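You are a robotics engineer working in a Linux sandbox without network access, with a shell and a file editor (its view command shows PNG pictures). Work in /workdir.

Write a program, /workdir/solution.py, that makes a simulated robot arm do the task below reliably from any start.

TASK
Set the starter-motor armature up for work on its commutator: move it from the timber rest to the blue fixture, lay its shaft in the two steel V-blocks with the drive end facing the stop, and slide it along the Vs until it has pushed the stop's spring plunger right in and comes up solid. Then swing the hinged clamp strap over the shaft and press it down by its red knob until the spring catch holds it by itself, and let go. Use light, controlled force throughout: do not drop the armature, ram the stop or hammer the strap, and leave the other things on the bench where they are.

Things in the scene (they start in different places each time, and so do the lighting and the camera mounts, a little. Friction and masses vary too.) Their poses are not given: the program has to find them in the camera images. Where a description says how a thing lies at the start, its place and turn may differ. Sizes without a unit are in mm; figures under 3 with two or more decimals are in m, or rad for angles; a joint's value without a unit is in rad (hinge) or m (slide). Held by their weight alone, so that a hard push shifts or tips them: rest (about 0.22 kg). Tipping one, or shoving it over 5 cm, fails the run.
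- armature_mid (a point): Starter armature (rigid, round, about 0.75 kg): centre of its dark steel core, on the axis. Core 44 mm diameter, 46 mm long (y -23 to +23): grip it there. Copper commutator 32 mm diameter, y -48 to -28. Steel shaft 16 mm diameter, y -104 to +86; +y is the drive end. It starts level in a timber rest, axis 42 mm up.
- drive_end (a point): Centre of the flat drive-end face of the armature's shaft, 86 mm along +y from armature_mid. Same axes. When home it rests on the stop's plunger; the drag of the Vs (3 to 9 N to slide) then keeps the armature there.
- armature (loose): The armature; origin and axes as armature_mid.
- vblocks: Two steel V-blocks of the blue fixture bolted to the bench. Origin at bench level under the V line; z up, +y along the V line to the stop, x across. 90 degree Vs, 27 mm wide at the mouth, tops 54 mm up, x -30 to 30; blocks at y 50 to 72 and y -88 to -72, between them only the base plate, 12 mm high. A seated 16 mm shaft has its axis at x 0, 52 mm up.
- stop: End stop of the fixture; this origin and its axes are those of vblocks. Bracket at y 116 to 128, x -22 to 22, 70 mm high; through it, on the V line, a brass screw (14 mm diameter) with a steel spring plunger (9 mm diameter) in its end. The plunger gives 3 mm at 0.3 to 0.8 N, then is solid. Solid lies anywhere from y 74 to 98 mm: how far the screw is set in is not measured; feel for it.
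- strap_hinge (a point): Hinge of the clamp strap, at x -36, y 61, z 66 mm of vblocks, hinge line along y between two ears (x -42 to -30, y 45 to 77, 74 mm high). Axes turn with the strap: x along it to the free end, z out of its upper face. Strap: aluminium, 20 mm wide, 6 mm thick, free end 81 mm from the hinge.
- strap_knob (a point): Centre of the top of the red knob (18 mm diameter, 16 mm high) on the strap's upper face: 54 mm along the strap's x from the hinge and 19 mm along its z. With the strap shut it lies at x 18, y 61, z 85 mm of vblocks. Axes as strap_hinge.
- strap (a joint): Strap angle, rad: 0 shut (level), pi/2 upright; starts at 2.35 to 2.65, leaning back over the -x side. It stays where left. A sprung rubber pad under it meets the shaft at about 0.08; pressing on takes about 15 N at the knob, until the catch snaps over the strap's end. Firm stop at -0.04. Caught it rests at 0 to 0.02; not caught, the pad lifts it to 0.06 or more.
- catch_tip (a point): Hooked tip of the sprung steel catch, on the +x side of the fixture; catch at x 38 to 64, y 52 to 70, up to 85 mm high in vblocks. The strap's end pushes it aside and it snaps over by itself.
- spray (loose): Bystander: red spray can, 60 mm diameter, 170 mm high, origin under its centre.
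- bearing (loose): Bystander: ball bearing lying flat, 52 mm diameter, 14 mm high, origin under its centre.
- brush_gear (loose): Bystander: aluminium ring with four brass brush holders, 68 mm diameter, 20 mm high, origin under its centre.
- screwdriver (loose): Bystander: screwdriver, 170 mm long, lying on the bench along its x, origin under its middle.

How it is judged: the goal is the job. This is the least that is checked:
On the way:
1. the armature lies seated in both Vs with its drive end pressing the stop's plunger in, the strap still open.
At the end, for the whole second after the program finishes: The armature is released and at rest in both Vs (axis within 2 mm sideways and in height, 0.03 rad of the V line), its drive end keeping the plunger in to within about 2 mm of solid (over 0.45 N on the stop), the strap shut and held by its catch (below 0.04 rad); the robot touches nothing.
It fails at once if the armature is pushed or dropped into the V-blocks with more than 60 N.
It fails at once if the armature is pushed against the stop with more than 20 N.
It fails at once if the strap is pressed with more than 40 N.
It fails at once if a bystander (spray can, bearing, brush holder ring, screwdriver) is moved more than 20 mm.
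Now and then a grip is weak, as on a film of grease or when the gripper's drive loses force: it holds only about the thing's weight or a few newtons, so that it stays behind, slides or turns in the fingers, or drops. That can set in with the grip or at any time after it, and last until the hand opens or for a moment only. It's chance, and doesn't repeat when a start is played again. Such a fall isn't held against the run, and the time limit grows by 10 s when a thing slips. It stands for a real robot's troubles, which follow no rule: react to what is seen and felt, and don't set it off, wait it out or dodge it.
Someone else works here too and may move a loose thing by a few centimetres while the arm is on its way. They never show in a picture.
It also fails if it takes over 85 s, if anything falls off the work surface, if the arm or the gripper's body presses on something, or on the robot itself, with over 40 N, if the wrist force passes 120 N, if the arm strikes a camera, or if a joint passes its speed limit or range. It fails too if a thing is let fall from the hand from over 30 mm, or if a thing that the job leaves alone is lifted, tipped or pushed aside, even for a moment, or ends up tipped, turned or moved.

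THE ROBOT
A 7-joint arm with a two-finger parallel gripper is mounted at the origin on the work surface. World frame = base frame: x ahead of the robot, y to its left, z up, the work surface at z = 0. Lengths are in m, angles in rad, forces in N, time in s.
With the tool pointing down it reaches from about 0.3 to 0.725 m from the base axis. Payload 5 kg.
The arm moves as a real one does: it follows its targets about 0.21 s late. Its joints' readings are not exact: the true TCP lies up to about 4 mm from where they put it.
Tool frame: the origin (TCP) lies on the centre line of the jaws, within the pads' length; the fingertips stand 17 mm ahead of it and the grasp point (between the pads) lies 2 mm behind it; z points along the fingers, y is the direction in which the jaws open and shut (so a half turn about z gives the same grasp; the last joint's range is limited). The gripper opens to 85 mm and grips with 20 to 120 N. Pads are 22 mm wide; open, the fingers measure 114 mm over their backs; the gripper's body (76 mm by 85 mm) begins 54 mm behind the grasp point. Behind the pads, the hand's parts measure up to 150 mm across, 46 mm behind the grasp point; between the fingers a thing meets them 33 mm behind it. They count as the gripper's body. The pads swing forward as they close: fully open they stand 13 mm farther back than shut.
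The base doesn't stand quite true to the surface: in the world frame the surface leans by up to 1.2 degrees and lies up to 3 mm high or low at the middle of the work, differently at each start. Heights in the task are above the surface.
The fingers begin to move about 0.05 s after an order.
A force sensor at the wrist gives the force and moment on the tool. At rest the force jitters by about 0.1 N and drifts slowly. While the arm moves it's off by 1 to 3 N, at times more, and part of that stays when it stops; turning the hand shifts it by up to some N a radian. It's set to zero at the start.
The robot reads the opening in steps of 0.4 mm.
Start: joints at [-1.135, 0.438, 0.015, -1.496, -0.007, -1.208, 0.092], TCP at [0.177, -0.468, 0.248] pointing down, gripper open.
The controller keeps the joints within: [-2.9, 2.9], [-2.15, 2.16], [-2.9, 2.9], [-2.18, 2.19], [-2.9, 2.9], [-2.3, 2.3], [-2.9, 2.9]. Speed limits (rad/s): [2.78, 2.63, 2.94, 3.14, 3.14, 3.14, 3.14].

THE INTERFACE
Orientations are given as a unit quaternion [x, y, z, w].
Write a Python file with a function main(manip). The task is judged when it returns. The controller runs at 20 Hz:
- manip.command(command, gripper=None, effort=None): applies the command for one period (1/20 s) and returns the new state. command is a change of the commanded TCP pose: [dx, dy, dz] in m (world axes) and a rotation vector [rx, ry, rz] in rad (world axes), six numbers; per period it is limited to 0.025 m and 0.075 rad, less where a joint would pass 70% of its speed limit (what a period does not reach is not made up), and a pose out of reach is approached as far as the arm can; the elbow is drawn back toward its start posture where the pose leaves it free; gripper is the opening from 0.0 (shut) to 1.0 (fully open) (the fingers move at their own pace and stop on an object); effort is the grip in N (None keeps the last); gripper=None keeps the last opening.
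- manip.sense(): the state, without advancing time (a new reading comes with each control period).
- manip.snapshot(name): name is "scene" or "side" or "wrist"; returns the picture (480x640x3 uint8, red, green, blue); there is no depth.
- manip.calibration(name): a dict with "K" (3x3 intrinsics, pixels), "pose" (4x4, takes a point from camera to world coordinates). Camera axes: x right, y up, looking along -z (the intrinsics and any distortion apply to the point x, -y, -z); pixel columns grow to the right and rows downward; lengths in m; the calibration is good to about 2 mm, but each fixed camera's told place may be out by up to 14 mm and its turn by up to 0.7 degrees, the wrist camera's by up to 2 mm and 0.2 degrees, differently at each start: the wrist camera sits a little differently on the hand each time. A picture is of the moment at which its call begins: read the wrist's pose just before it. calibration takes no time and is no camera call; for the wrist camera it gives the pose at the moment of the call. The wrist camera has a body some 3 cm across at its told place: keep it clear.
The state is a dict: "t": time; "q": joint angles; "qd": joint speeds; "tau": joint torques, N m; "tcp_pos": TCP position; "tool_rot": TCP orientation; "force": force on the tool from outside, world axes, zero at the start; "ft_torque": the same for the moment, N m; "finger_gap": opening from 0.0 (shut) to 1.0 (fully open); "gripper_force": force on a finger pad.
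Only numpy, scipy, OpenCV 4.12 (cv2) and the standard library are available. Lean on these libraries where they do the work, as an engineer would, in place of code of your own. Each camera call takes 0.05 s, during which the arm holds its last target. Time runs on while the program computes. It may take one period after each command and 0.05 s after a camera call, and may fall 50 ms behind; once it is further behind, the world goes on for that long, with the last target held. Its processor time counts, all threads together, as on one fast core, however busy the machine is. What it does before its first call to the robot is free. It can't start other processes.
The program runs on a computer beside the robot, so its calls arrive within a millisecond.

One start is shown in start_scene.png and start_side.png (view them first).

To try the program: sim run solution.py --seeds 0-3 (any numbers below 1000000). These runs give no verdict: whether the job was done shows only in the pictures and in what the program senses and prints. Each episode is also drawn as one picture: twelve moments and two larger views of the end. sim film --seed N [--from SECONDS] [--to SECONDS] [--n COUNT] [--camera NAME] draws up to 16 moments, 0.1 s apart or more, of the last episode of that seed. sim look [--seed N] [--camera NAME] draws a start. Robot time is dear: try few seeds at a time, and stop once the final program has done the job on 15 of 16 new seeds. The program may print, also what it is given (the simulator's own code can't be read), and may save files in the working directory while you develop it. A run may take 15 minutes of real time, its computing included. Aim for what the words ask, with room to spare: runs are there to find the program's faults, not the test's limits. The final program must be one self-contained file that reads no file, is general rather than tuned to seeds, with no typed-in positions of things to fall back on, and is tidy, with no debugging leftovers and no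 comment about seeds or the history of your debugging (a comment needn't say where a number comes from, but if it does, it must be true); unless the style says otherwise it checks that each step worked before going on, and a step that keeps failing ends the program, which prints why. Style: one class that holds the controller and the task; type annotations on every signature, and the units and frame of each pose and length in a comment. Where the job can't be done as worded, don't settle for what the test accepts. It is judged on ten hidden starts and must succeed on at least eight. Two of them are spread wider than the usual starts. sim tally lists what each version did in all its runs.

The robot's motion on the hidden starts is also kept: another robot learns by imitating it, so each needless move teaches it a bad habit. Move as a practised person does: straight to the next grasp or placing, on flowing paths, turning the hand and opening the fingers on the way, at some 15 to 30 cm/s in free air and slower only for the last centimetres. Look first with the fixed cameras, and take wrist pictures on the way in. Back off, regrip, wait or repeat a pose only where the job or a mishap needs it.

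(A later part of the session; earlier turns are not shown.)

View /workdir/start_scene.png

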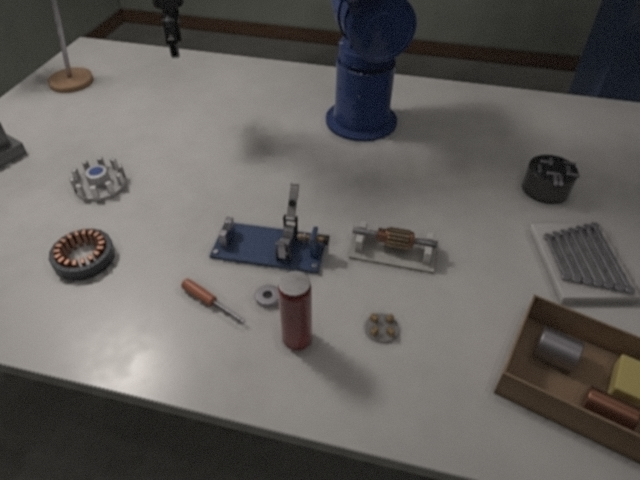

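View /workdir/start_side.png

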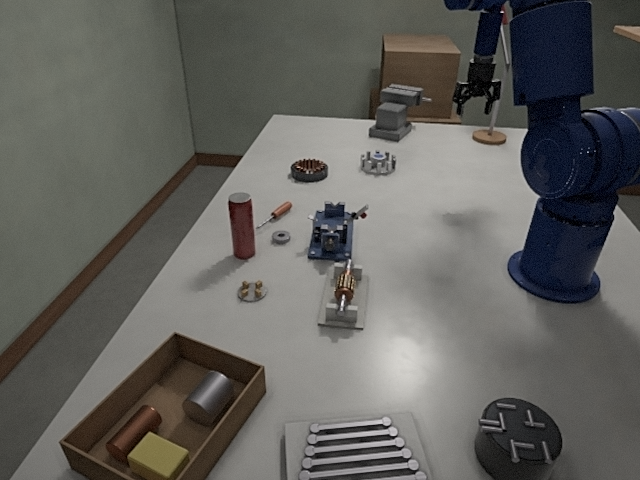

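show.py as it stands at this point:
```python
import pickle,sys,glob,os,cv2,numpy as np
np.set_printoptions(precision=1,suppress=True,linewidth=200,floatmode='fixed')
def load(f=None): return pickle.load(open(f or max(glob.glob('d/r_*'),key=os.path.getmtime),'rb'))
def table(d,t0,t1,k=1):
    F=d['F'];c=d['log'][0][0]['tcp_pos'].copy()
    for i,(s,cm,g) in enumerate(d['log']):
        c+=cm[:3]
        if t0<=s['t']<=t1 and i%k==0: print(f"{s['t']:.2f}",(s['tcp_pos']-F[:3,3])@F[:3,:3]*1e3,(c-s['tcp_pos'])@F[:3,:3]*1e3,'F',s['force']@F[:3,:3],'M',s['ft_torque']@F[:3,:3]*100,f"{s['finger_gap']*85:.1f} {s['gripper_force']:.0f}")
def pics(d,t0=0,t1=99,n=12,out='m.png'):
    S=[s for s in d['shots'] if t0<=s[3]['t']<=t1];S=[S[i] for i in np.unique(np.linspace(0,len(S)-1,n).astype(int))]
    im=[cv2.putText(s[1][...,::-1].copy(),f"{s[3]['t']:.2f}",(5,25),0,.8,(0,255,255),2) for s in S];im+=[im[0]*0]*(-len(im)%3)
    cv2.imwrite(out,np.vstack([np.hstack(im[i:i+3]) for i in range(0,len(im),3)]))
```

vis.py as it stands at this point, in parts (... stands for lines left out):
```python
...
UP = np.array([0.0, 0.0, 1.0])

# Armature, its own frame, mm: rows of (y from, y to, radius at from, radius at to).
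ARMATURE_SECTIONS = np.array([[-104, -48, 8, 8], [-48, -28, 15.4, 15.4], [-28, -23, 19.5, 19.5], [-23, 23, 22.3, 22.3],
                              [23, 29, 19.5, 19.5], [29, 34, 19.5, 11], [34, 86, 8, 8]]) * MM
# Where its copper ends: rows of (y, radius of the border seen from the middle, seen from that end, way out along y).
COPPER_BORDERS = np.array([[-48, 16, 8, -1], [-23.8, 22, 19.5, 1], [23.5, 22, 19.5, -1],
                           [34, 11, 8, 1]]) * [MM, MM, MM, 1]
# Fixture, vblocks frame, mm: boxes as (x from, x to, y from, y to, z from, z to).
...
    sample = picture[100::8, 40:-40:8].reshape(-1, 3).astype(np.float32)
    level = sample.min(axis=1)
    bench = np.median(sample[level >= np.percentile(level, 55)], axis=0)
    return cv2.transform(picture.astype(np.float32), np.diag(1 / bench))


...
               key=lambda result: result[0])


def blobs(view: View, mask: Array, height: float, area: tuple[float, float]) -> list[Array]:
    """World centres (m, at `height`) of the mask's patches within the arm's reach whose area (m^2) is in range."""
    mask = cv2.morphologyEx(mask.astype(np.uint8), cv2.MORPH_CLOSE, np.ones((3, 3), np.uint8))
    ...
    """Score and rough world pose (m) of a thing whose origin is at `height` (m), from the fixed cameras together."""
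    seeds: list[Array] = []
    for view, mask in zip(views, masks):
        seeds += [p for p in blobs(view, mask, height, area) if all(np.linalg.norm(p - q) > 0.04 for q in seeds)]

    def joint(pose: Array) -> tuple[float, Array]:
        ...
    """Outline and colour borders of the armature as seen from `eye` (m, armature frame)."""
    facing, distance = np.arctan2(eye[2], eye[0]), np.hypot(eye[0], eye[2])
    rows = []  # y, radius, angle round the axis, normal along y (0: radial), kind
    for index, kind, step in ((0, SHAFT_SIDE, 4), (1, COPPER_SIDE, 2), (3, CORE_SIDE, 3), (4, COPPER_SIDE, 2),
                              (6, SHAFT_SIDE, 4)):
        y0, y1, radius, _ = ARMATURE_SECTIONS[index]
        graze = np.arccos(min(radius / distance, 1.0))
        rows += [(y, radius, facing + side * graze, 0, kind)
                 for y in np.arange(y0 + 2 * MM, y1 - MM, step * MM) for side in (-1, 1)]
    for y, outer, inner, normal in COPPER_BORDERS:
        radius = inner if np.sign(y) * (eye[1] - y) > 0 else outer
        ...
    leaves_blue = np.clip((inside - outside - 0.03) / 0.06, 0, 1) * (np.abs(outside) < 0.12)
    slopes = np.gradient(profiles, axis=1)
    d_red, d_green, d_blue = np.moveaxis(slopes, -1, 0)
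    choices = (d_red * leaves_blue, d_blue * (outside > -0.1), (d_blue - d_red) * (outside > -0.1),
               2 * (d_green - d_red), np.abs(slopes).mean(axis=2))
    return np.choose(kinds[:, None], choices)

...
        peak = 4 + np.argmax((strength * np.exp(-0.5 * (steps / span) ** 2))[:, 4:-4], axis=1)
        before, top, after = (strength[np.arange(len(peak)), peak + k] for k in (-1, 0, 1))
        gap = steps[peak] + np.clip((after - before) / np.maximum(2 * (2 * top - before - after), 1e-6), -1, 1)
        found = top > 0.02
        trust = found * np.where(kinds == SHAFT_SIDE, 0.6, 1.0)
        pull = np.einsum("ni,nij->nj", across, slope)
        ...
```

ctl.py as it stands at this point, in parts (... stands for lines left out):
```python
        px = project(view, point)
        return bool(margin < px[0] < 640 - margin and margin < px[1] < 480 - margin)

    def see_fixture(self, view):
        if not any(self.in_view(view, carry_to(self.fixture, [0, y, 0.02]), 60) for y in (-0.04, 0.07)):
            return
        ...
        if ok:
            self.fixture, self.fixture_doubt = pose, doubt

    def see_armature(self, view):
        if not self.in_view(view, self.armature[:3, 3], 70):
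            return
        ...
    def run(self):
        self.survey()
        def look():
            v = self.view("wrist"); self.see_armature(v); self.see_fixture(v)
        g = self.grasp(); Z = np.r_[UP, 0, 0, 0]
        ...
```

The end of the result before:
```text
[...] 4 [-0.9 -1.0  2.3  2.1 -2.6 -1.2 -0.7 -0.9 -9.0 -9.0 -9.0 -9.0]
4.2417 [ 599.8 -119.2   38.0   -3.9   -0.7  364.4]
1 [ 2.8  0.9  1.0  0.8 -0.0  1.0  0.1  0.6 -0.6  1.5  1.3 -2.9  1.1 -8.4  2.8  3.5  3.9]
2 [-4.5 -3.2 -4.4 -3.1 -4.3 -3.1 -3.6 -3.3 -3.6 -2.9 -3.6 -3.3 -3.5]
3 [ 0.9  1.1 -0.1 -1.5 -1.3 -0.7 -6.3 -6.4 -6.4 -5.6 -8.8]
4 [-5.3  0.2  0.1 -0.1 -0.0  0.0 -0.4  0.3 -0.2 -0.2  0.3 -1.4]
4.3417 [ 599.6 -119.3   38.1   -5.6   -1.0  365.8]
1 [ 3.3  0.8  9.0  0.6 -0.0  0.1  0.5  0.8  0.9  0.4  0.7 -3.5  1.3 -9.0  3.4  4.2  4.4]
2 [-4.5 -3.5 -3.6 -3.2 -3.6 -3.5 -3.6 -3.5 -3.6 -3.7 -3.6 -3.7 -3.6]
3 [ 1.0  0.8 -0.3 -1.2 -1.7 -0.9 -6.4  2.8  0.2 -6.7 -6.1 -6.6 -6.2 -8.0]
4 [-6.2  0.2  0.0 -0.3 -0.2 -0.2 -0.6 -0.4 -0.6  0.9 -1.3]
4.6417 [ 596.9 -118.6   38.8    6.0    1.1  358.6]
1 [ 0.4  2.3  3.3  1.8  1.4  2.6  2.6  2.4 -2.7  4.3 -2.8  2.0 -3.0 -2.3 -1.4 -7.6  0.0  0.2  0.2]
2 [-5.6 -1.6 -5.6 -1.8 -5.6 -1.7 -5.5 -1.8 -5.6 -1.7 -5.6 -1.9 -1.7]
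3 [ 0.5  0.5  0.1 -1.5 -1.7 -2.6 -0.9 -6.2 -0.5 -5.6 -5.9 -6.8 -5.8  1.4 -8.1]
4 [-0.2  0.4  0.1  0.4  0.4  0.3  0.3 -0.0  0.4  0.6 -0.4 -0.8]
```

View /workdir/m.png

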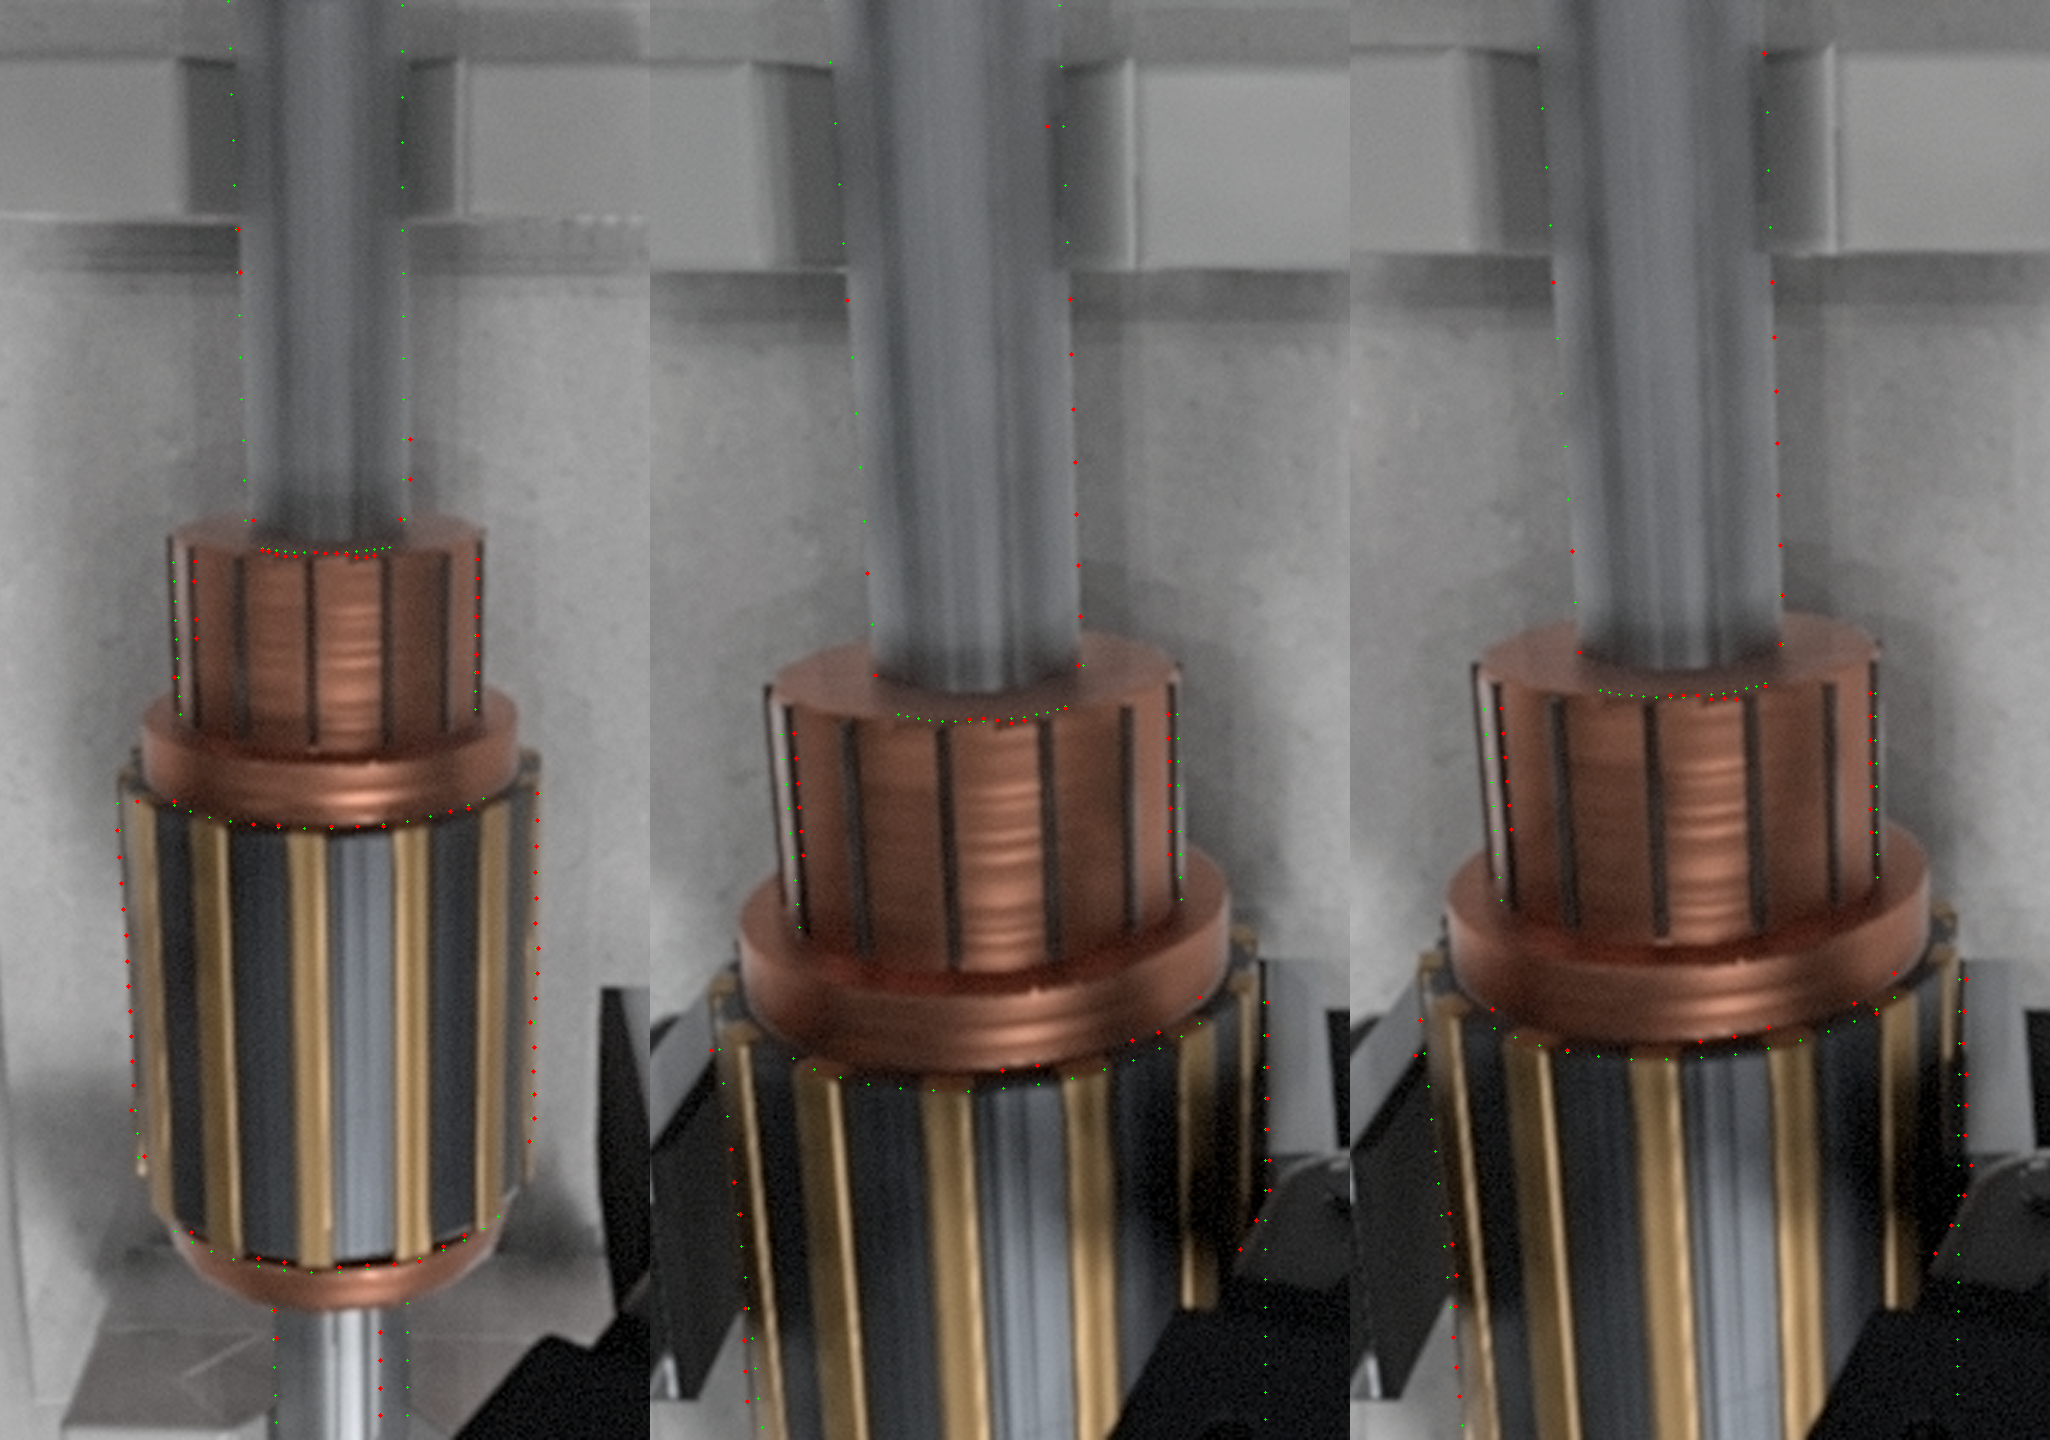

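```bash
cd /workdir; python3 - <<'E'
t=open('vis.py').read()
t=t.replace("[[-48, 16, 8, -1]","[[-48, 16, 16, -1]").replace("[-48, -28, 15.4, 15.4]","[-48, -28, 16, 16]")
t=t.replace('''    for index, kind, step in ((0, SHAFT_SIDE, 4), (1, COPPER_SIDE, 2), (3, CORE_SIDE, 3), (4, COPPER_SIDE, 2),
                              (6, SHAFT_SIDE, 4)):''','''    for index, kind, step in ((0, SHAFT_SIDE, 3), (2, COPPER_SIDE, 0.5), (3, CORE_SIDE, 3), (4, COPPER_SIDE, 0.6),
                              (6, SHAFT_SIDE, 3)):''').replace("np.arange(y0 + 2 * MM, y1 - MM, step * MM)","np.arange(y0 + MM, y1 - MM, step * MM)")
t=t.replace("return cv2.transform(picture.astype(np.float32), np.diag(1 / bench))","return cv2.GaussianBlur(cv2.transform(picture.astype(np.float32), np.diag(1 / bench)), (3, 3), 0.7)")
t=t.replace("np.abs(slopes).mean(axis=2))","2 * np.abs(slopes).mean(axis=2))").replace("found = top > 0.02","found = top > 0.015")
t=t.replace("(d_blue - d_red) * (outside > -0.1),","(d_blue - 0.5 * d_red) * 2 * (outside > -0.1),")
open('vis.py','w').write(t)
E
cat > ctl.py <<'E'


def hand_pose(hand: Array) -> Array:
    """World pose (m) of a hand vector: TCP x, y, z (m), lean about world x and y, yaw of the tool's x (rad)."""
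    return make_pose(hand[:3], Rotation.from_rotvec([hand[3], hand[4], 0]) * turn("z", hand[5]) * turn("x", np.pi))


def hand_vector(pose: Array) -> Array:
    """Hand vector of a world tool pose (m), its yaw within half a turn of the TCP's bearing from the base."""
    back = -pose[:3, 2]
    lean = np.cross(UP, back) / np.sinc(np.arccos(np.clip(back[2], -1, 1)) / np.pi)
    ahead = Rotation.from_rotvec(-lean).apply(pose[:3, 0])
    bearing = np.arctan2(pose[1, 3], pose[0, 3])
    twist = (np.arctan2(ahead[1], ahead[0]) - bearing + np.pi) % (2 * np.pi) - np.pi
    return np.r_[pose[:3, 3], lean[:2], bearing + twist]


def at_height(hand: Array, height: float) -> Array:
    """The hand vector with its TCP at a world height (m)."""
    return np.r_[hand[:2], height, hand[3:]]


def limited(v: Array, size: float) -> Array:
    return v * min(1.0, size / max(np.linalg.norm(v), 1e-12))


def beyond(value: Array, band: float) -> Array:
    """The part of a value that lies outside +-band."""
    return value - np.clip(value, -band, band)


def timed_path(corners: list[Array], speed: float, rounding: float, start_speed: float,
               end_speed: float) -> tuple[Array, Array]:
    """Times (s) and hand vectors of a flowing path by the corners, each rounded over about `rounding` (m)."""
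    legs = np.diff(corners, axis=0)
    lengths = np.maximum(np.linalg.norm(legs[:, :3], axis=1), 0.05 * np.linalg.norm(legs[:, 3:], axis=1))
    marks = np.r_[0, np.cumsum(lengths + 1e-5)]
    along, step = np.linspace(0, marks[-1], int(marks[-1] / 0.002) + 8, retstep=True)
    path = np.array([np.interp(along, marks, column) for column in np.transpose(corners)]).T
    pad = len(path) - 1
    path = gaussian_filter1d(np.pad(path, ((pad, pad), (0, 0)), "reflect", reflect_type="odd"),
                             min(rounding / step, pad / 5), axis=0)[pad:-pad]
    slope = np.gradient(path, step, axis=0)
    bend = np.linalg.norm(np.gradient(slope[:, :3], step, axis=0), axis=1)
    top = np.minimum.reduce([np.full(len(path), speed), np.sqrt(ACCELERATION / (bend + 1e-6)),
                             TURN_RATE / (np.linalg.norm(slope[:, 3:], axis=1) + 1e-6),
                             start_speed + 0.02 + 5.0 * along, end_speed + 0.02 + 4.0 * (marks[-1] - along)])
    top[0], top[-1] = start_speed, end_speed
    pace = np.sqrt((top[None] ** 2 + 2 * ACCELERATION * np.abs(along[:, None] - along[None])).min(axis=1))
    return np.r_[0, np.cumsum(2 * step / (pace[1:] + pace[:-1]))], path


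def on_strap(angle: float, along: float, above: float) -> Array:
    """Point (m, vblocks frame) that lies `along` the strap's x and `above` along its z (m) at a strap angle (rad)."""
    return HINGE + turn("y", -angle).apply([along, 0, above])


def sweep_tcp(angle: float) -> Array:
    """TCP (m, vblocks frame) at which the shut, upright fingers have pushed the strap to `angle` (rad).

    While the strap leans back their flat side pushes its end, then the knob's rim, and always rises a little
    faster than these do, so that friction helps. Past upright their lower edge rides on the knob's top."""
    if angle > np.pi / 2:
        rim = on_strap(angle, KNOB_ALONG + KNOB_RADIUS, KNOB_ABOVE)
        edge = np.array([min(rim[0], on_strap(angle, STRAP_LENGTH, STRAP_HALF)[0]), rim[1], rim[2]])
        edge[2] -= np.interp(angle, [np.pi / 2, 1.9, 2.3, 2.75], [0.009, 0.007, 0.009, 0.011])
    else:
        edge = on_strap(angle, KNOB_ALONG + np.interp(angle, [0, 0.7, np.pi / 2], [0.008, 0.002, 0]), KNOB_ABOVE)
    return edge + [-PAD_HALF, 0, FINGERTIP]


PERIOD = 0.05  # s
CRUISE, ACCELERATION, TURN_RATE = 0.27, 0.7, 1.1  # m/s, m/s^2, rad/s
ATTEMPTS = 6

# Gripper, tool frame, m.
STROKE, READY_GAP, CORE_GAP, LOST_GAP = 0.085, 0.068, 0.044, 0.038
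PAD_HALF, FINGERTIP = 0.011, 0.017
GRIP_FORCE = 45.0  # N
GRIP_AT, GRIP_DEPTH = -0.006, 0.005  # m: the TCP along the armature's y (near its balance point) and below its axis
SENSOR_BACK = 0.18  # m, from the TCP back to the point that the wrist sensor's moments refer to
WEIGHT = 7.4  # N

# Vblocks frame, m.
REST_AXIS, CORE_RADIUS, SEATED_AXIS, DRIVE_END = 0.042, 0.022, 0.052, 0.086
LAY_AT = 0.0665 - DRIVE_END  # armature_mid's y with the commutator clear of its block and the shaft of the plunger
FARTHEST_HOME = 0.098 - DRIVE_END
HINGE = np.array([-0.036, 0.061, 0.066])
STRAP_LENGTH, STRAP_HALF, KNOB_ALONG, KNOB_ABOVE, KNOB_RADIUS = 0.081, 0.003, 0.054, 0.019, 0.009

# Forces, N.
SUPPORT, SOLID, PRESS, BUMP = 4.0, 10.0, 24.0, 15.0


class ArmatureJob:
    """Moves the armature from its rest into the V-blocks, slides it home and clamps it."""

    def __init__(self, manip: Any) -> None:
        self.manip = manip
        self.state: dict[str, Any] = manip.sense()
        self.target = hand_vector(self.tool())  # commanded hand vector (world; m, rad)
        self.opening = STROKE  # commanded gap between the pads (m)
        self.fixture = np.eye(4)  # vblocks frame in the world (m)
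        self.fixture_doubt = np.eye(6)  # its covariance (world axes; m, rad)
        self.armature = np.eye(4)  # armature frame in the world (m), while it is not held
        self.sighted = False  # whether the wrist camera has confirmed that pose on this approach
        self.astray = False  # whether it has fallen, so that its height and slope are unknown
        self.held: Optional[Array] = None  # armature frame in the tool frame (m), while it is held
        self.gripped = np.eye(4)  # `held` as it was when the fingers closed
        self.level_axis: Optional[Array] = None  # its axis (world) as seen while it lay level before the grip
        self.cans: list[Array] = []  # the spray can's middle (world, m)
        self.zero = np.zeros(6)  # wrist reading without contact (world axes; N, N m)
        self.seen_from = np.eye(4)  # tool pose (world, m) of the last picture
        self.seen_at = -1.0  # its time (s)

    # ---- Controller ----

    def tool(self) -> Array:
        """Measured tool pose (world, m)."""
        return make_pose(self.state["tcp_pos"], Rotation.from_quat(self.state["tool_rot"]))

    def gap(self) -> float:
        """Measured gap between the pads (m)."""
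        return self.state["finger_gap"] * STROKE

    def local(self, point: Array) -> Array:
        """A world point in the vblocks frame (m)."""
        return carry_to(np.linalg.inv(self.fixture), point)

    def reading(self) -> Array:
        return np.r_[self.state["force"], self.state["ft_torque"]]

    def force(self) -> Array:
        """Contact force on the tool (N, vblocks axes)."""
        return (self.reading() - self.zero)[:3] @ self.fixture[:3, :3]

    def moment(self) -> Array:
        """Contact moment on the tool about the TCP (N m, vblocks axes)."""
        wrench = self.reading() - self.zero
        return (wrench[3:] - np.cross(SENSOR_BACK * self.tool()[:3, 2], wrench[:3])) @ self.fixture[:3, :3]

    def step(self, wanted: Optional[Array] = None) -> None:
        """One control period toward a hand vector (world; m, rad), or holding still."""
        change = np.zeros(6) if wanted is None else wanted - self.target
        after = self.target + np.r_[limited(change[:3], 0.023), limited(change[3:], 0.062)]
        self.state = self.manip.command(offset(hand_pose(after), hand_pose(self.target)), self.opening / STROKE,
                                        GRIP_FORCE)
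        self.target = after

    def creep(self, velocity: Iterable[float], pitch_rate: float = 0.0) -> None:
        """One control period at a velocity (m/s, vblocks axes), turning about the vblocks' x (rad/s)."""
        axes = self.fixture[:3, :3]
        self.step(self.target + PERIOD * np.r_[axes @ velocity, pitch_rate * axes[:2, 0], 0])

    def wait(self, done: Callable[[], bool], seconds: float) -> bool:
        for _ in range(round(seconds / PERIOD)):
            if done():
                return True
            self.step()
        return done()

    def arrive(self, within: float) -> bool:
        """Let the arm catch up with its target to `within` (m)."""
        return self.wait(lambda: np.linalg.norm(self.state["tcp_pos"] - self.target[:3]) < within, 0.6)

    def halt(self) -> None:
        """Draw the target back to where the arm is."""
        here = np.r_[self.state["tcp_pos"], self.target[3:]]
        while np.linalg.norm(here - self.target) > 1e-6:
            self.step(here)

    def travel(self, corners: list[Array], speed: float = CRUISE, rounding: float = 0.022, start_speed: float = 0.02,
               end_speed: float = 0.01, goal: Optional[Callable[[], Array]] = None,
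               look: Optional[Callable[[View], None]] = None, stop: Optional[Callable[[], bool]] = None) -> bool:
        """Follow a flowing path by hand vectors (world; m, rad); False if `stop` broke it off.

        `look` gets wrist pictures on the way, and the path shifts as `goal` comes to differ from its end."""
        times, path = timed_path([self.target, *corners], speed, rounding, start_speed, end_speed)
        clock, then, shift, lag = 0.0, self.state["t"] - PERIOD, np.zeros(6), np.zeros(6)
        while clock < times[-1] or np.abs(lag).max() > 0.002:
            clock += np.clip(self.state["t"] - then, PERIOD, 2 * PERIOD)
            then = self.state["t"]
            if goal is not None:
                lag = goal() - corners[-1] - shift
                shift += np.r_[limited(0.35 * lag[:3], 0.006), limited(0.35 * lag[3:], 0.03)]
            self.step(np.array([np.interp(clock, times, column) for column in path.T]) + shift)
            if stop is not None and stop():
                self.halt()
                return False
            if look is not None and clock < times[-1] and self.state["t"] - self.seen_at > 0.29:
                look(self.picture("wrist"))
                self.state = self.manip.sense()
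        return True

    def open_fingers(self) -> None:
        self.opening = READY_GAP
        if not self.wait(lambda: self.gap() > READY_GAP - 0.008, 1.5):
            raise RuntimeError("the fingers do not open")

    # ---- Looking ----

    def picture(self, name: str) -> View:
        calibration = self.manip.calibration(name)
        self.state = self.manip.sense()
        self.seen_from, self.seen_at = self.tool(), self.state["t"]
        return white_balanced(self.manip.snapshot(name)), np.asarray(calibration["K"]), np.asarray(calibration["pose"])

    def find_armature(self, views: list[View], height: float, least: float) -> bool:
        """Search whole pictures for the armature, its axis at about a world height (m)."""
        features = [armature_features(view[0]) for view in views]
        masks = [cv2.blur(f[..., 0] + f[..., 1], (3, 3)) > 0.08 for f in features]
        score, pose = locate(views, features, masks, ARMATURE_PARTS, height, (6e-4, 6e-3))
        if score > least:
            self.armature = pose
        return score > least

    def survey(self) -> None:
        """Find the armature, the fixture and the tall spray can with the fixed cameras."""
        for _ in range(3):
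            views = [self.picture(name) for name in ("scene", "side")]
            small = [shrunk(view, 0.5) for view in views]
            features = [fixture_features(view[0]) for view in small]
            score, self.fixture = locate(small, features, [f[..., 0] > 0.3 for f in features], FIXTURE_PARTS, 0.0,
                                         (4e-3, 5e-2))
            if score > 0.45 and self.find_armature(views, REST_AXIS, 0.4):
                self.fixture_doubt = covariance(self.fixture, [0.012, 0.012, 0.004, 0.012, 0.012, 0.06])
                red, green, blue = cv2.split(small[1][0])
                paint = (contrast(red, green) > 0.2) & (contrast(green, blue) < 0.08)
                self.cans = blobs(small[1], paint, 0.085, (4e-3, 2e-2), 1.0)
                self.state = self.manip.sense()
                return
        raise RuntimeError("the fixed cameras do not show both the armature and the fixture")

    def see_fixture(self, view: View) -> None:
        """Refine the fixture's pose from a wrist picture."""
        if not any(in_view(view, carry_to(self.fixture, [0, y, 0.02]), 50) for y in (-0.07, 0.0, 0.1)):
            return
        to_armature = np.linalg.inv(self.armature if self.held is None else self.seen_from @ self.held)
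        eye = carry_to(to_armature, view[2][:3, 3])
        doubt = self.fixture_doubt + covariance(self.fixture, [0.001, 0.001, 0.001, 0.001, 0.001, 0.002])
        reach = max(0.004, 2.2 * np.sqrt(np.linalg.eigvalsh(doubt[:2, :2])[-1]))
        pose, doubt, _, agree = fit(view, fixture_edges, self.fixture, self.fixture, doubt,
                                    np.geomspace(reach, 0.001, 4 + int(reach / 0.007)),
                                    lambda points: hidden_by_armature(carry_to(to_armature, points), eye, 0.003))
        if agree.sum() >= 35 and agree.mean() > 0.4:
            self.fixture, self.fixture_doubt = pose, doubt

    def see_armature(self, view: View) -> None:
        """Refine the lying armature's pose from a wrist picture; it may have been moved some centimetres."""
        if not in_view(view, self.armature[:3, 3], 70):
            return
        small = shrunk(view, min(0.6, 0.7 * np.linalg.norm(self.armature[:3, 3] - view[2][:3, 3])))
        features = armature_features(small[0])
        _, rough = search(small, features, ARMATURE_PARTS, self.armature, np.arange(-0.4, 0.5, 0.2), 0.06)
        score, rough = search(small, features, ARMATURE_PARTS, rough, [-0.1, -0.05, 0, 0.05, 0.1, np.pi], 0.02)
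        if score < 0.45:
            return
        spread = [0.02, 0.02, 0.02, 0.2, 0.001, 0.05] if self.astray else [0.02, 0.02, 0.003, 0.006, 0.001, 0.05]
        starts = [rough @ make_pose([0, 0, 0], turn("x", slope)) for slope in ((0, -0.2, 0.2) if self.astray else (0,))]
        pose, share = best_armature_fit(view, starts, rough, spread, [0.006, 0.003, 0.002, 0.001, 0.001], None)
        if share > 0.45:
            self.armature, self.sighted = upright(pose), True

    def see_all(self, view: View) -> None:
        if self.held is None:
            self.see_armature(view)
        else:
            self.see_held(view)
        self.see_fixture(view)

    def fit_in_hand(self, view: View, starts: list[Array], spread: list[float]) -> tuple[Array, float]:
        """Pose (tool frame, m) of the armature between the fingers, and the share of its edges that agree."""
        to_tool = np.linalg.inv(self.seen_from)

        def behind_fingers(points: Array) -> Array:
            x, y, _ = carry_to(to_tool, points).T
            return (x < 0.0) | ((np.abs(y) > 0.019) & (x < 0.016))

        pose, share = best_armature_fit(view, [self.seen_from @ start for start in starts], self.seen_from @ starts[0],
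                                        spread, [0.004, 0.002, 0.001, 0.0007], behind_fingers)
        return to_tool @ pose, share

    def see_held(self, view: View) -> None:
        """Follow the armature if it slides or turns in the fingers."""
        spread = [0.0005, 0.01, 0.005, 0.08, 0.001, 0.004]
        pose, share = self.fit_in_hand(view, [self.held], spread)
        if share < 0.5:
            starts = [self.held @ make_pose([0, y, z], turn("x", slope)) for y, z, slope in SLIP_GUESSES]
            pose, share = self.fit_in_hand(view, starts, [0.0005, 0.02, 0.01, 0.3, 0.001, 0.004])
        change = offset(np.linalg.inv(self.held) @ pose, np.eye(4))
        if share >= 0.5 and (np.linalg.norm(change[:3]) > 0.0018 or abs(change[3]) > 0.05):
            self.held = pose

    def slipped(self) -> float:
        """How far (m) the held armature has moved in the fingers since they closed."""
        return float(np.linalg.norm(self.held[:3, 3] - self.gripped[:3, 3]))

    def in_vs(self, pose: Array) -> bool:
        """Whether an armature pose (world, m) lies in both Vs, drive end toward the stop."""
        x, y, z, pitch, _, yaw = offset(np.linalg.inv(self.fixture) @ pose, np.eye(4))
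        return bool(abs(x) < 0.004 and LAY_AT - 0.006 < y < FARTHEST_HOME + 0.004 and abs(z - SEATED_AXIS) < 0.006
                    and abs(pitch) < 0.07 and abs(yaw) < 0.06)

    # ---- Task ----

    def grasp_vector(self, side: float) -> Array:
        """Hand vector (world) that grips the lying armature, the tool's x along its +y (side 1) or -y (side -1)."""
        grasp = hand_vector(self.armature @ make_pose([0, GRIP_AT, -GRIP_DEPTH],
                                                      turn("z", side * np.pi / 2) * turn("x", np.pi)))
        grasp[2] += max(0.0, FINGERTIP + 0.005 - self.local(grasp[:3])[2])
        return grasp

    def lay_vector(self, above: float) -> Array:
        """Hand vector (world) that holds the armature `above` (m) its place in the Vs."""
        slope = 0.0 if self.level_axis is None else np.arcsin(self.level_axis @ self.fixture[:3, 2])
        place = make_pose([0, LAY_AT, SEATED_AXIS + above], turn("x", slope))
        hand = hand_vector(self.fixture @ place @ np.linalg.inv(self.held))
        hand[3:5] = limited(hand[3:5], 0.45)
        hand[:3] += carry_to(self.fixture, place[:3, 3]) - carry_to(hand_pose(hand), self.held[:3, 3])
        return hand

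    def safe_height(self, start: Array, end: Array) -> float:
        """World TCP height (m) at which hand and armature clear the fixture between two hand vectors."""
        strap = [on_strap(angle, along, 0) for angle in (2.3, 2.7) for along in np.linspace(0, STRAP_LENGTH, 6)]
        obstacles = carry_to(self.fixture, np.vstack([strap, *map(box_corners, (*V_BLOCKS, BRACKET, CLAMP))]))
        height = self.fixture[2, 3] + 0.105
        for hand in np.linspace(start, end, 25):
            along, across, _ = np.abs(turn("z", -hand[5]).apply(obstacles - hand[:3])).T
            for length, width, rise in ((0.125, 0.03, 0.028), (0.06, 0.06, 0.035), (0.065, 0.1, -0.015)):
                height = np.max(obstacles[(along < length) & (across < width), 2] + rise, initial=height)
        return height

    def round_can(self, start: Array, end: Array) -> list[Array]:
        """A corner (hand vector) that keeps the way between two hand vectors off the spray can, if one is needed."""
        for can in self.cans:
            way = end[:2] - start[:2]
            share = (can[:2] - start[:2]) @ way / max(way @ way, 1e-9)
            corner = start + share * (end - start)
            away = corner[:2] - can[:2]
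            if 0.1 < share < 0.9 and np.linalg.norm(away) < 0.155:
                return [np.r_[can[:2] + 0.165 * unit(away), corner[2:]]]
        return []

    def reach(self) -> bool:
        """Bring the open fingers round the core, steering by wrist pictures."""
        def effort(grasp: Array, side: float) -> float:
            laid = hand_vector(self.fixture @ make_pose([0, 0, 0], turn("z", side * np.pi / 2) * turn("x", np.pi)))
            out_of_range = abs(grasp[5] - np.arctan2(grasp[1], grasp[0])) > 2.55
            return abs(grasp[5] - self.target[5]) + 0.5 * abs(laid[5] - grasp[5]) + 10 * out_of_range

        grasp = min(((self.grasp_vector(side), side) for side in (-1, 1)), key=lambda pair: effort(*pair))[0]

        def goal() -> Array:
            options = [self.grasp_vector(side) for side in (-1, 1)]
            for option in options:
                option[5] -= 2 * np.pi * np.round((option[5] - grasp[5]) / (2 * np.pi))
            return min(options, key=lambda option: abs(option[5] - grasp[5]))

        def blocked() -> bool:
            blind = not self.sighted and self.state["tcp_pos"][2] < grasp[2] + 0.085
            return blind or np.linalg.norm(self.force()) > BUMP

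        self.opening, self.zero = READY_GAP, self.reading()
        distance = np.linalg.norm(self.target[:2] - grasp[:2])
        corners = [grasp]
        if distance > 0.015 or abs(self.target[5] - grasp[5]) > 0.15:
            above = at_height(grasp, min(grasp[2] + 0.11, max(self.target[2], grasp[2] + 0.07)))
            corners.insert(0, above)
            if distance > 0.15:
                corners.insert(0, at_height(grasp, grasp[2] + 0.17))
                corners[0][:2] += limited(self.target[:2] - grasp[:2], 0.09)
        if not self.travel(corners, goal=goal, look=self.see_all, stop=blocked):
            return False
        return self.arrive(0.004) and self.sighted

    def grip(self) -> bool:
        """Close on the core, gently at the last, and note how the armature lies in the hand."""
        for gap in np.r_[0.058, 0.05, np.arange(0.047, 0.038, -0.002)]:
            self.opening, before = gap, self.state["gripper_force"]
            if self.gap() > CORE_GAP + 0.004 and before < 1.0:
                self.zero = self.reading()
            self.step()
        self.opening = 0.0
        self.wait(lambda: self.state["gripper_force"] > 0.7 * GRIP_FORCE, 0.4)
        if abs(self.gap() - CORE_GAP) > 0.004:
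            return False
        self.zero[2] -= WEIGHT
        self.level_axis = None if self.astray else self.armature[:3, 1]
        view = self.picture("wrist")
        held = np.linalg.inv(self.seen_from) @ self.armature
        along = unit(held[:3, 1] * [1, 0, 1])  # the flat pads square it up
        across = np.array([0, np.sign(held[1, 0]), 0])
        held[:3, :3], held[1, 3] = np.c_[across, along, np.cross(across, along)], 0.0
        seen, share = self.fit_in_hand(view, [held], [0.002, 0.001, 0.001, 0.001, 0.001, 0.003])
        self.held = self.gripped = seen if share >= 0.4 else held
        return True

    def lost(self) -> bool:
        return self.gap() < LOST_GAP

    def carry(self) -> bool:
        """Lift the armature and bring it to just above its place in the Vs."""
        place = self.lay_vector(0.007)
        height = max(self.safe_height(self.target, place), self.target[2] + 0.05)
        up, over = at_height(self.target, height), at_height(place, height)
        if not self.travel([up, *self.round_can(up, over), over, place], rounding=0.016,
                           goal=lambda: self.lay_vector(0.007), look=self.see_all,
                           stop=lambda: self.lost() or np.linalg.norm(self.force()[:2]) > BUMP + 5):
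            return False
        if np.sqrt(np.trace(self.fixture_doubt[:2, :2])) > 0.003:
            raise RuntimeError("the wrist camera cannot make out the fixture")
        return True

    def seating(self) -> tuple[Array, float]:
        """Velocity (m/s, vblocks axes) and pitch rate (rad/s) that keep the shaft lightly down in both Vs."""
        across, _, up = self.force()
        grip_y = self.local(self.state["tcp_pos"])[1]
        load = max(up, 2.0)
        lopsided = beyond(self.moment()[0] + up * (grip_y + 0.01), 0.045 * load)
        return (np.array([np.clip(0.0004 * beyond(across, 1.0), -0.003, 0.003), 0,
                          np.clip(0.0005 * (up - SUPPORT), -0.004, 0.004)]),
                float(np.clip(0.15 * lopsided, -0.03, 0.03)))

    def lay(self) -> bool:
        """Lower the shaft until the Vs carry part of the weight."""
        readings = []
        while self.local(carry_to(self.tool(), self.held[:3, 3]))[2] > SEATED_AXIS - 0.008 and not self.lost():
            if self.local(carry_to(self.tool(), self.held[:3, 3]))[2] > SEATED_AXIS + 0.005 or not readings:
                readings.append(self.reading())
                self.zero = np.median(readings[-4:], axis=0)
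            if self.force()[2] > 2.0:
                return True
            self.creep([0, 0, -0.008])
        return False

    def slide(self) -> bool:
        """Push the armature along the Vs until the stop is solid; False if the fingers slide on it instead."""
        start = self.state["t"]
        while self.state["t"] - start < 12.0:
            push = -self.force()[1]
            if push > SOLID:
                break
            beyond_stop = self.local(carry_to(self.tool(), self.held[:3, 3]))[1] > FARTHEST_HOME + 0.005
            if self.lost() or beyond_stop or abs(self.held[0, 3] - slide_start) > 0.004 if (slide_start := getattr(self, "_s", self.held[0, 3])) is not None else False:
                return False
            self._s = slide_start
            velocity, pitch_rate = self.seating()
            velocity[1] = np.interp(push, [4.0, SOLID], [0.007, 0.002])
            self.creep(velocity, pitch_rate)
            if self.state["t"] - self.seen_at > 0.6:
                self.see_held(self.picture("wrist"))
        else:
            return False
        self.creep([0, -0.012, 0])
        for _ in range(3):
            self.creep(*self.seating())
        return True

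    def release(self) -> None:
        """Let go, and note where the armature lies."""
        self.open_fingers()
        view = self.picture("wrist")
        pose, share = self.fit_in_hand(view, [self.held], [0.002, 0.004, 0.004, 0.02, 0.001, 0.01])
        self.armature, self.sighted = upright(self.seen_from @ (pose if share >= 0.4 else self.held)), share >= 0.4
        self.held = None

    def recover(self) -> None:
        """Find the armature again after it has left the hand."""
        self.held, self.astray, self.sighted = None, True, False
        self.open_fingers()
        self.travel([at_height(self.target, max(self.target[2], 0.14))])
        self.arrive(0.01)
        view = self.picture("wrist")
        if self.find_armature([shrunk(view, 0.2)], 0.035, 0.55):
            self.see_armature(view)
        if self.sighted:
            return
        self.travel([at_height(self.target, 0.26)])
        last = None
        for _ in range(10):
            if self.find_armature([self.picture(name) for name in ("scene", "side")], 0.03, 0.4):
                if last is not None and np.linalg.norm(self.armature[:3, 3] - last) < 0.008:
                    return
                last = self.armature[:3, 3]
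        raise RuntimeError("the armature fell and is not to be seen at rest")

    def set_armature(self) -> None:
        """Get the armature into the Vs and home against the stop, gripping anew after any slip."""
        for _ in range(ATTEMPTS):
            if not self.reach() or not self.grip():
                print("The fingers missed the core; looking again.")
                self.recover()
                continue
            if not self.in_vs(self.armature) and not (self.carry() and self.lay()):
                if self.lost():
                    print("The armature slipped out of the fingers.")
                    self.recover()
                    continue
                raise RuntimeError("the armature met something other than the Vs")
            self.__dict__.pop("_s", None)
            home = self.slide()
            pushed_to = self.local(carry_to(self.tool(), self.held[:3, 3]))[1]
            self.release()
            print("home", home, pushed_to * 1e3, offset(np.linalg.inv(self.fixture) @ self.armature, np.eye(4)) * 1e3)
            if home and self.in_vs(self.armature):
                return
            print("The armature is not home; gripping it anew.")
            self.astray = not self.in_vs(self.armature)
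        raise RuntimeError("the armature could not be brought home")

    def strap_vector(self, tcp: Array) -> Array:
        """Hand vector (world) of an upright hand, its x along the vblocks' x, with the TCP at `tcp` (m, vblocks)."""
        return hand_vector(self.fixture @ make_pose(tcp, turn("x", np.pi)))

    def clamp(self) -> None:
        start = sweep_tcp(2.72) + [-0.004, 0, 0]
        clear = self.target[2] + 0.045
        behind = self.strap_vector(start * [1, 1, 0] + [-0.002, 0, 0.15])
        over = (self.target + behind) / 2
        over[2] = behind[2] + 0.01

        def shut() -> bool:
            if self.state["tcp_pos"][2] > clear:
                self.opening = 0.0
            return False

        self.travel([at_height(self.target, clear + 0.02), over, behind, self.strap_vector(start)], rounding=0.012,
                    goal=lambda: self.strap_vector(start), look=self.see_fixture, stop=shut)
        self.arrive(0.004)
        self.zero = self.reading()
        ok = self.travel([self.strap_vector(sweep_tcp(a)) for a in np.linspace(2.7, 0.27, 30)], speed=0.11, rounding=0.003,
                         stop=lambda: np.linalg.norm(self.force()) > BUMP)
        print("swept", ok, self.state["t"])
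        if not ok: return
        for _ in range(140):
            f = self.force()
            if f[2] > PRESS: break
            v = np.interp(f[2], [5, PRESS], [.009, .004])
            self.creep([0.45 * v + np.clip(0.0005 * beyond(f[0], 1.5), -.005, .005), np.clip(0.0005 * beyond(f[1], 1.5), -.005, .005), -v])
        print("pressed", self.state["t"])
        for _ in range(30): self.creep([0, 0, .008])
        self.travel([at_height(self.target, self.target[2] + .05)])
        self.picture("wrist")

    def run(self) -> None:
        self.survey()
        self.set_armature()
        self.clamp()


SLIP_GUESSES = [(0, 0, 0), (0, -0.007, 0), (0, -0.014, 0), (0.007, 0, 0), (-0.007, 0, 0), (0, 0, 0.2), (0, 0, -0.2), (0, -0.007, 0.3), (0, -0.007, -0.3)]


def in_view(view: View, point: Array, margin: float) -> bool:
    """Whether a world point (m) shows at least `margin` pixels inside the picture."""
    pixel = project(view, point)
    return bool((pixel > margin).all() and (pixel < np.array(view[0].shape[1::-1]) - margin).all())


def upright(pose: Array) -> Array:
    """The armature pose (world, m) rolled about its axis so that its x is level."""
    across = unit(np.cross(pose[:3, 1], UP))
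    return make_pose(pose[:3, 3], Rotation.from_matrix(np.c_[across, pose[:3, 1], np.cross(across, pose[:3, 1])]))


def best_armature_fit(view: View, starts: list[Array], prior: Array, spread: list[float], reaches: list[float],
                      hidden: Optional[Callable[[Array], Array]]) -> tuple[Array, float]:
    """Of the fits from each start (world poses, m), the one with most edges agreeing, and their share."""
    results = []
    for start in starts:
        pose, _, kinds, agree = fit(view, armature_edges, start, prior, covariance(prior, spread), reaches, hidden)
        shares = [agree[kinds == kind].mean() for kind in np.unique(kinds)]
        results.append((pose, float(np.mean(shares)) if shares else 0.0))
    return max(results, key=lambda result: result[1])
E
sed -i 's/def blobs(view: View, mask: Array, height: float, area: tuple\[float, float\])/def blobs(view: View, mask: Array, height: float, area: tuple[float, float], far: float)/; s/< 0.85:$/< far:/; s/blobs(view, mask, height, area) if/blobs(view, mask, height, area, 0.85) if/' vis.py
cat > harness.py <<'E'

import pickle as _pk, time as _tm, traceback as _tb
class _Rec:
    def __init__(s,m): s.m=m; s.log=[]; s.shots=[]; s.marks=[]
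    def sense(s): return s.m.sense()
    def calibration(s,n): return s.m.calibration(n)
    def snapshot(s,n):
        c=s.m.calibration(n);st=s.m.sense();im=s.m.snapshot(n);s.shots.append((n,im,c,st,s.j.held,s.j.armature,s.j.fixture));return im
    def command(s,c,gripper=None,effort=None):
        if FAULT: gripper=FAULT(s,gripper)
        st=s.m.command(c,gripper,effort);s.log.append((st,np.array(c),gripper));return st
FAULT=None
def _P(T): return offset(T,np.eye(4))*1e3
def main(m):
    np.set_printoptions(precision=1,suppress=True,linewidth=200,floatmode='fixed')
    r=_Rec(m);j=r.j=ArmatureJob(r);tr=[];steps=[];r.phase=''
    def wrap(n,big):
        f=getattr(j,n)
        def g(*a,**k):
            t=j.state['t'];c=_tm.process_time()
            if big: r.phase=n;r.t0=t
            o=f(*a,**k)
            if big: steps.append(f"{n}@{t:.1f}={o}");r.marks.append((n,t,j.state['t']))
            elif n=='fit_in_hand': tr.append(f"{t:.2f} hand {o[1]:.2f} {_P(np.linalg.inv(j.gripped if j.held is not None else a[1][0])@o[0])} n={len(a[1])}")
            elif n=='see_armature': tr.append(f"{t:.2f} arm {j.sighted} {_P(j.armature)}")
            elif n=='see_fixture': tr.append(f"{t:.2f} fix {_P(j.fixture)} {np.sqrt(np.diag(j.fixture_doubt))*1e3}")
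            return o
        setattr(j,n,g)
    for n in 'survey reach grip carry lay slide release recover get_behind_strap swing press'.split():
        if hasattr(j,n): wrap(n,1)
    for n in 'fit_in_hand see_armature see_fixture'.split(): wrap(n,0)
    try: j.run()
    except Exception: print(_tb.format_exc()[-600:])
    print(' '.join(steps))
    f=f'd/r_{_tm.time_ns()//1000%10**10}.pkl';print(f)
    _pk.dump(dict(log=r.log,shots=r.shots,marks=r.marks,F=j.fixture,tr=tr,cans=j.cans),open(f,'wb'))
E
cat vis.py ctl.py harness.py > dev.py; sim run dev.py --seeds 0; python3 -c "
from show import *
d=load();print('\n'.join(d['tr']),d['cans'])"
```

```text
seed 0: ran (21.2 s, 0.3 s of it while the program computed)
  peaks (forces smoothed over 0.04 s; joint_speed as a share of its limit): {'wrist_N': 51.77, 'joint_speed': 0.31}
  printed:
    home True -17.833622746087613 [ -0.3 -17.2  57.1  41.1  -5.9  -0.7]
    swept True 15.3
    pressed 17.65
    survey@0.0=None reach@0.4=True grip@4.5=True carry@4.8=True lay@8.0=True slide@9.0=True release@10.6=None
    d/r_4172652137.pkl
seed 0 drawn, picture: /workdir/pics/film_21_0.png
1 run
0.45 arm False [554.8 171.0  42.0   0.0   0.0 120.0]
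0.45 fix [ 552.1 -220.3    0.0    0.0    0.0 -310.0] [12.0 12.0  4.0 12.0 12.0 60.0]
0.75 arm False [554.8 171.0  42.0   0.0   0.0 120.0]
0.75 fix [ 552.1 -220.3    0.0    0.0    0.0 -310.0] [12.0 12.0  4.0 12.0 12.0 60.0]
1.05 arm False [554.8 171.0  42.0   0.0   0.0 120.0]
1.05 fix [ 552.1 -220.3    0.0    0.0    0.0 -310.0] [12.0 12.0  4.0 12.0 12.0 60.0]
1.35 arm False [554.8 171.0  42.0   0.0   0.0 120.0]
1.35 fix [ 552.1 -220.3    0.0    0.0    0.0 -310.0] [12.0 12.0  4.0 12.0 12.0 60.0]
1.65 arm False [554.8 171.0  42.0   0.0   0.0 120.0]
1.65 fix [ 552.1 -220.3    0.0    0.0    0.0 -310.0] [12.0 12.0  4.0 12.0 12.0 60.0]
1.95 arm False [554.8 171.0  42.0   0.0   0.0 120.0]
1.95 fix [ 552.1 -220.3    0.0    0.0    0.0 -310.0] [12.0 12.0  4.0 12.0 12.0 60.0]
2.25 arm False [554.8 171.0  42.0   0.0   0.0 120.0]
2.25 fix [ 552.1 -220.3    0.0    0.0    0.0 -310.0] [12.0 12.0  4.0 12.0 12.0 60.0]
2.55 arm False [554.8 171.0  42.0   0.0   0.0 120.0]
2.55 fix [ 552.1 -220.3    0.0    0.0    0.0 -310.0] [12.0 12.0  4.0 12.0 12.0 60.0]
2.85 arm False [554.8 171.0  42.0   0.0   0.0 120.0]
2.85 fix [ 552.1 -220.3    0.0    0.0    0.0 -310.0] [12.0 12.0  4.0 12.0 12.0 60.0]
3.15 arm True [562.5 163.2  42.7   0.3   0.0  70.7]
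3.15 fix [ 552.1 -220.3    0.0    0.0    0.0 -310.0] [12.0 12.0  4.0 12.0 12.0 60.0]
3.45 arm True [561.4 162.7  44.2   0.6   0.0  72.9]
3.45 fix [ 552.1 -220.3    0.0    0.0    0.0 -310.0] [12.0 12.0  4.0 12.0 12.0 60.0]
3.75 arm True [561.2 163.0  43.7   1.4   0.1  73.8]
3.75 fix [ 552.1 -220.3    0.0    0.0    0.0 -310.0] [12.0 12.0  4.0 12.0 12.0 60.0]
4.05 arm True [560.9 162.6  44.0   1.2   0.0  72.4]
4.05 fix [ 552.1 -220.3    0.0    0.0    0.0 -310.0] [12.0 12.0  4.0 12.0 12.0 60.0]
4.80 hand 0.43 [-0.3 -0.0 -0.1  0.0  0.0 -0.0] n=1
5.10 hand 0.46 [ 0.0  0.2  0.3 14.3  0.0  0.3] n=1
5.10 hand 0.58 [ 0.1 -4.7 -1.0  8.5  0.0  0.6] n=9
5.10 fix [ 552.1 -220.3    0.0    0.0    0.0 -310.0] [12.0 12.0  4.0 12.0 12.0 60.0]
5.40 hand 0.51 [ 0.1 -4.7 -1.1  4.7  0.0  0.6] n=1
5.40 fix [ 552.1 -220.3    0.0    0.0    0.0 -310.0] [12.0 12.0  4.0 12.0 12.0 60.0]
5.70 hand 0.55 [ 0.3 -3.9 -1.9 16.0  0.0  1.0] n=1
5.70 fix [ 552.1 -220.3    0.0    0.0    0.0 -310.0] [12.0 12.0  4.0 12.0 12.0 60.0]
6.00 hand 0.60 [ 0.3 -4.1 -1.7 15.7 -0.0  1.1] n=1
6.00 fix [ 552.1 -220.3    0.0    0.0    0.0 -310.0] [12.0 12.0  4.0 12.0 12.0 60.0]
6.30 hand 0.68 [ 0.4 -3.9 -2.0 16.7 -0.0  1.6] n=1
6.30 fix [ 552.1 -220.3    0.0    0.0    0.0 -310.0] [12.0 12.0  4.0 12.0 12.0 60.0]
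6.60 hand 0.49 [ 0.1 -4.7 -1.4 -0.9 -0.0  0.6] n=1
6.60 hand 0.60 [ 0.1 -2.1 -1.7 -8.0  0.0  0.4] n=9
6.60 fix [ 552.1 -220.3    0.0    0.0    0.0 -310.0] [12.0 12.0  4.0 12.0 12.0 60.0]
6.90 hand 0.53 [ 0.0 -0.1  0.6 13.4  0.0  0.2] n=1
6.90 fix [ 558.7 -227.1   -2.5    3.7    2.1 -349.5] [ 0.4  0.8  1.7 10.1 11.1  6.2]
7.20 hand 0.52 [ 0.0 -0.1  1.1 20.3  0.0  0.2] n=1
7.20 fix [ 559.9 -226.7   -3.7    8.6    0.8 -348.5] [ 0.3  0.4  1.0  8.1 10.7  3.1]
7.50 hand 0.42 [ 0.0  0.0  1.0 21.0  0.0  0.2] n=1
7.50 hand 0.67 [ 0.1 -2.0 -1.1  3.2  0.0  0.4] n=9
7.50 fix [ 560.5 -226.6   -4.0   11.2    1.5 -348.1] [0.2 0.3 0.9 6.7 9.2 2.6]
7.80 hand 0.74 [ 0.2 -1.9 -1.5  2.3  0.0  0.3] n=1
7.80 fix [ 560.3 -226.6   -4.5   11.3    4.1 -348.0] [0.2 0.2 0.7 5.1 6.1 2.3]
9.05 hand 0.63 [ 0.2 -1.7 -1.8  5.9  0.0  0.4] n=1
9.70 hand 0.52 [ 0.1  0.1 -0.6 13.8  0.0  0.2] n=1
10.30 hand 0.49 [ 0.2 -0.2  0.8 25.2  0.0  0.4] n=1
10.30 hand 0.66 [ 0.2 -0.2  3.6 59.6  0.0  0.2] n=9
10.75 hand 0.47 [ 0.8 -2.7  4.3 58.3 -0.1  2.7] n=1
11.05 fix [ 560.2 -226.7   -4.7   12.2    4.7 -348.2] [0.2 0.2 0.5 4.1 4.7 2.2]
11.35 fix [ 560.2 -226.5   -4.4   13.0    5.6 -348.3] [0.2 0.2 0.5 3.4 4.1 2.0]
11.65 fix [ 559.9 -226.4   -4.2   13.9    5.9 -348.1] [0.2 0.2 0.5 3.2 3.8 2.0]
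11.95 fix [ 559.2 -226.4   -4.1   14.6    6.0 -348.2] [0.2 0.3 0.5 3.1 3.8 1.9]
12.25 fix [ 558.3 -226.5   -4.2   14.9    6.0 -348.2] [0.2 0.4 0.6 3.1 3.8 1.9]
12.55 fix [ 557.5 -226.7   -4.3   15.3    6.1 -348.6] [0.2 0.4 0.8 3.0 3.9 1.8]
12.85 fix [ 557.5 -226.7   -4.3   15.3    6.1 -348.6] [0.2 0.4 0.8 3.0 3.9 1.8]
13.15 fix [ 557.5 -226.7   -4.3   15.3    6.1 -348.6] [0.2 0.4 0.8 3.0 3.9 1.8] [array([0.8, 0.1, 0.1])]
```

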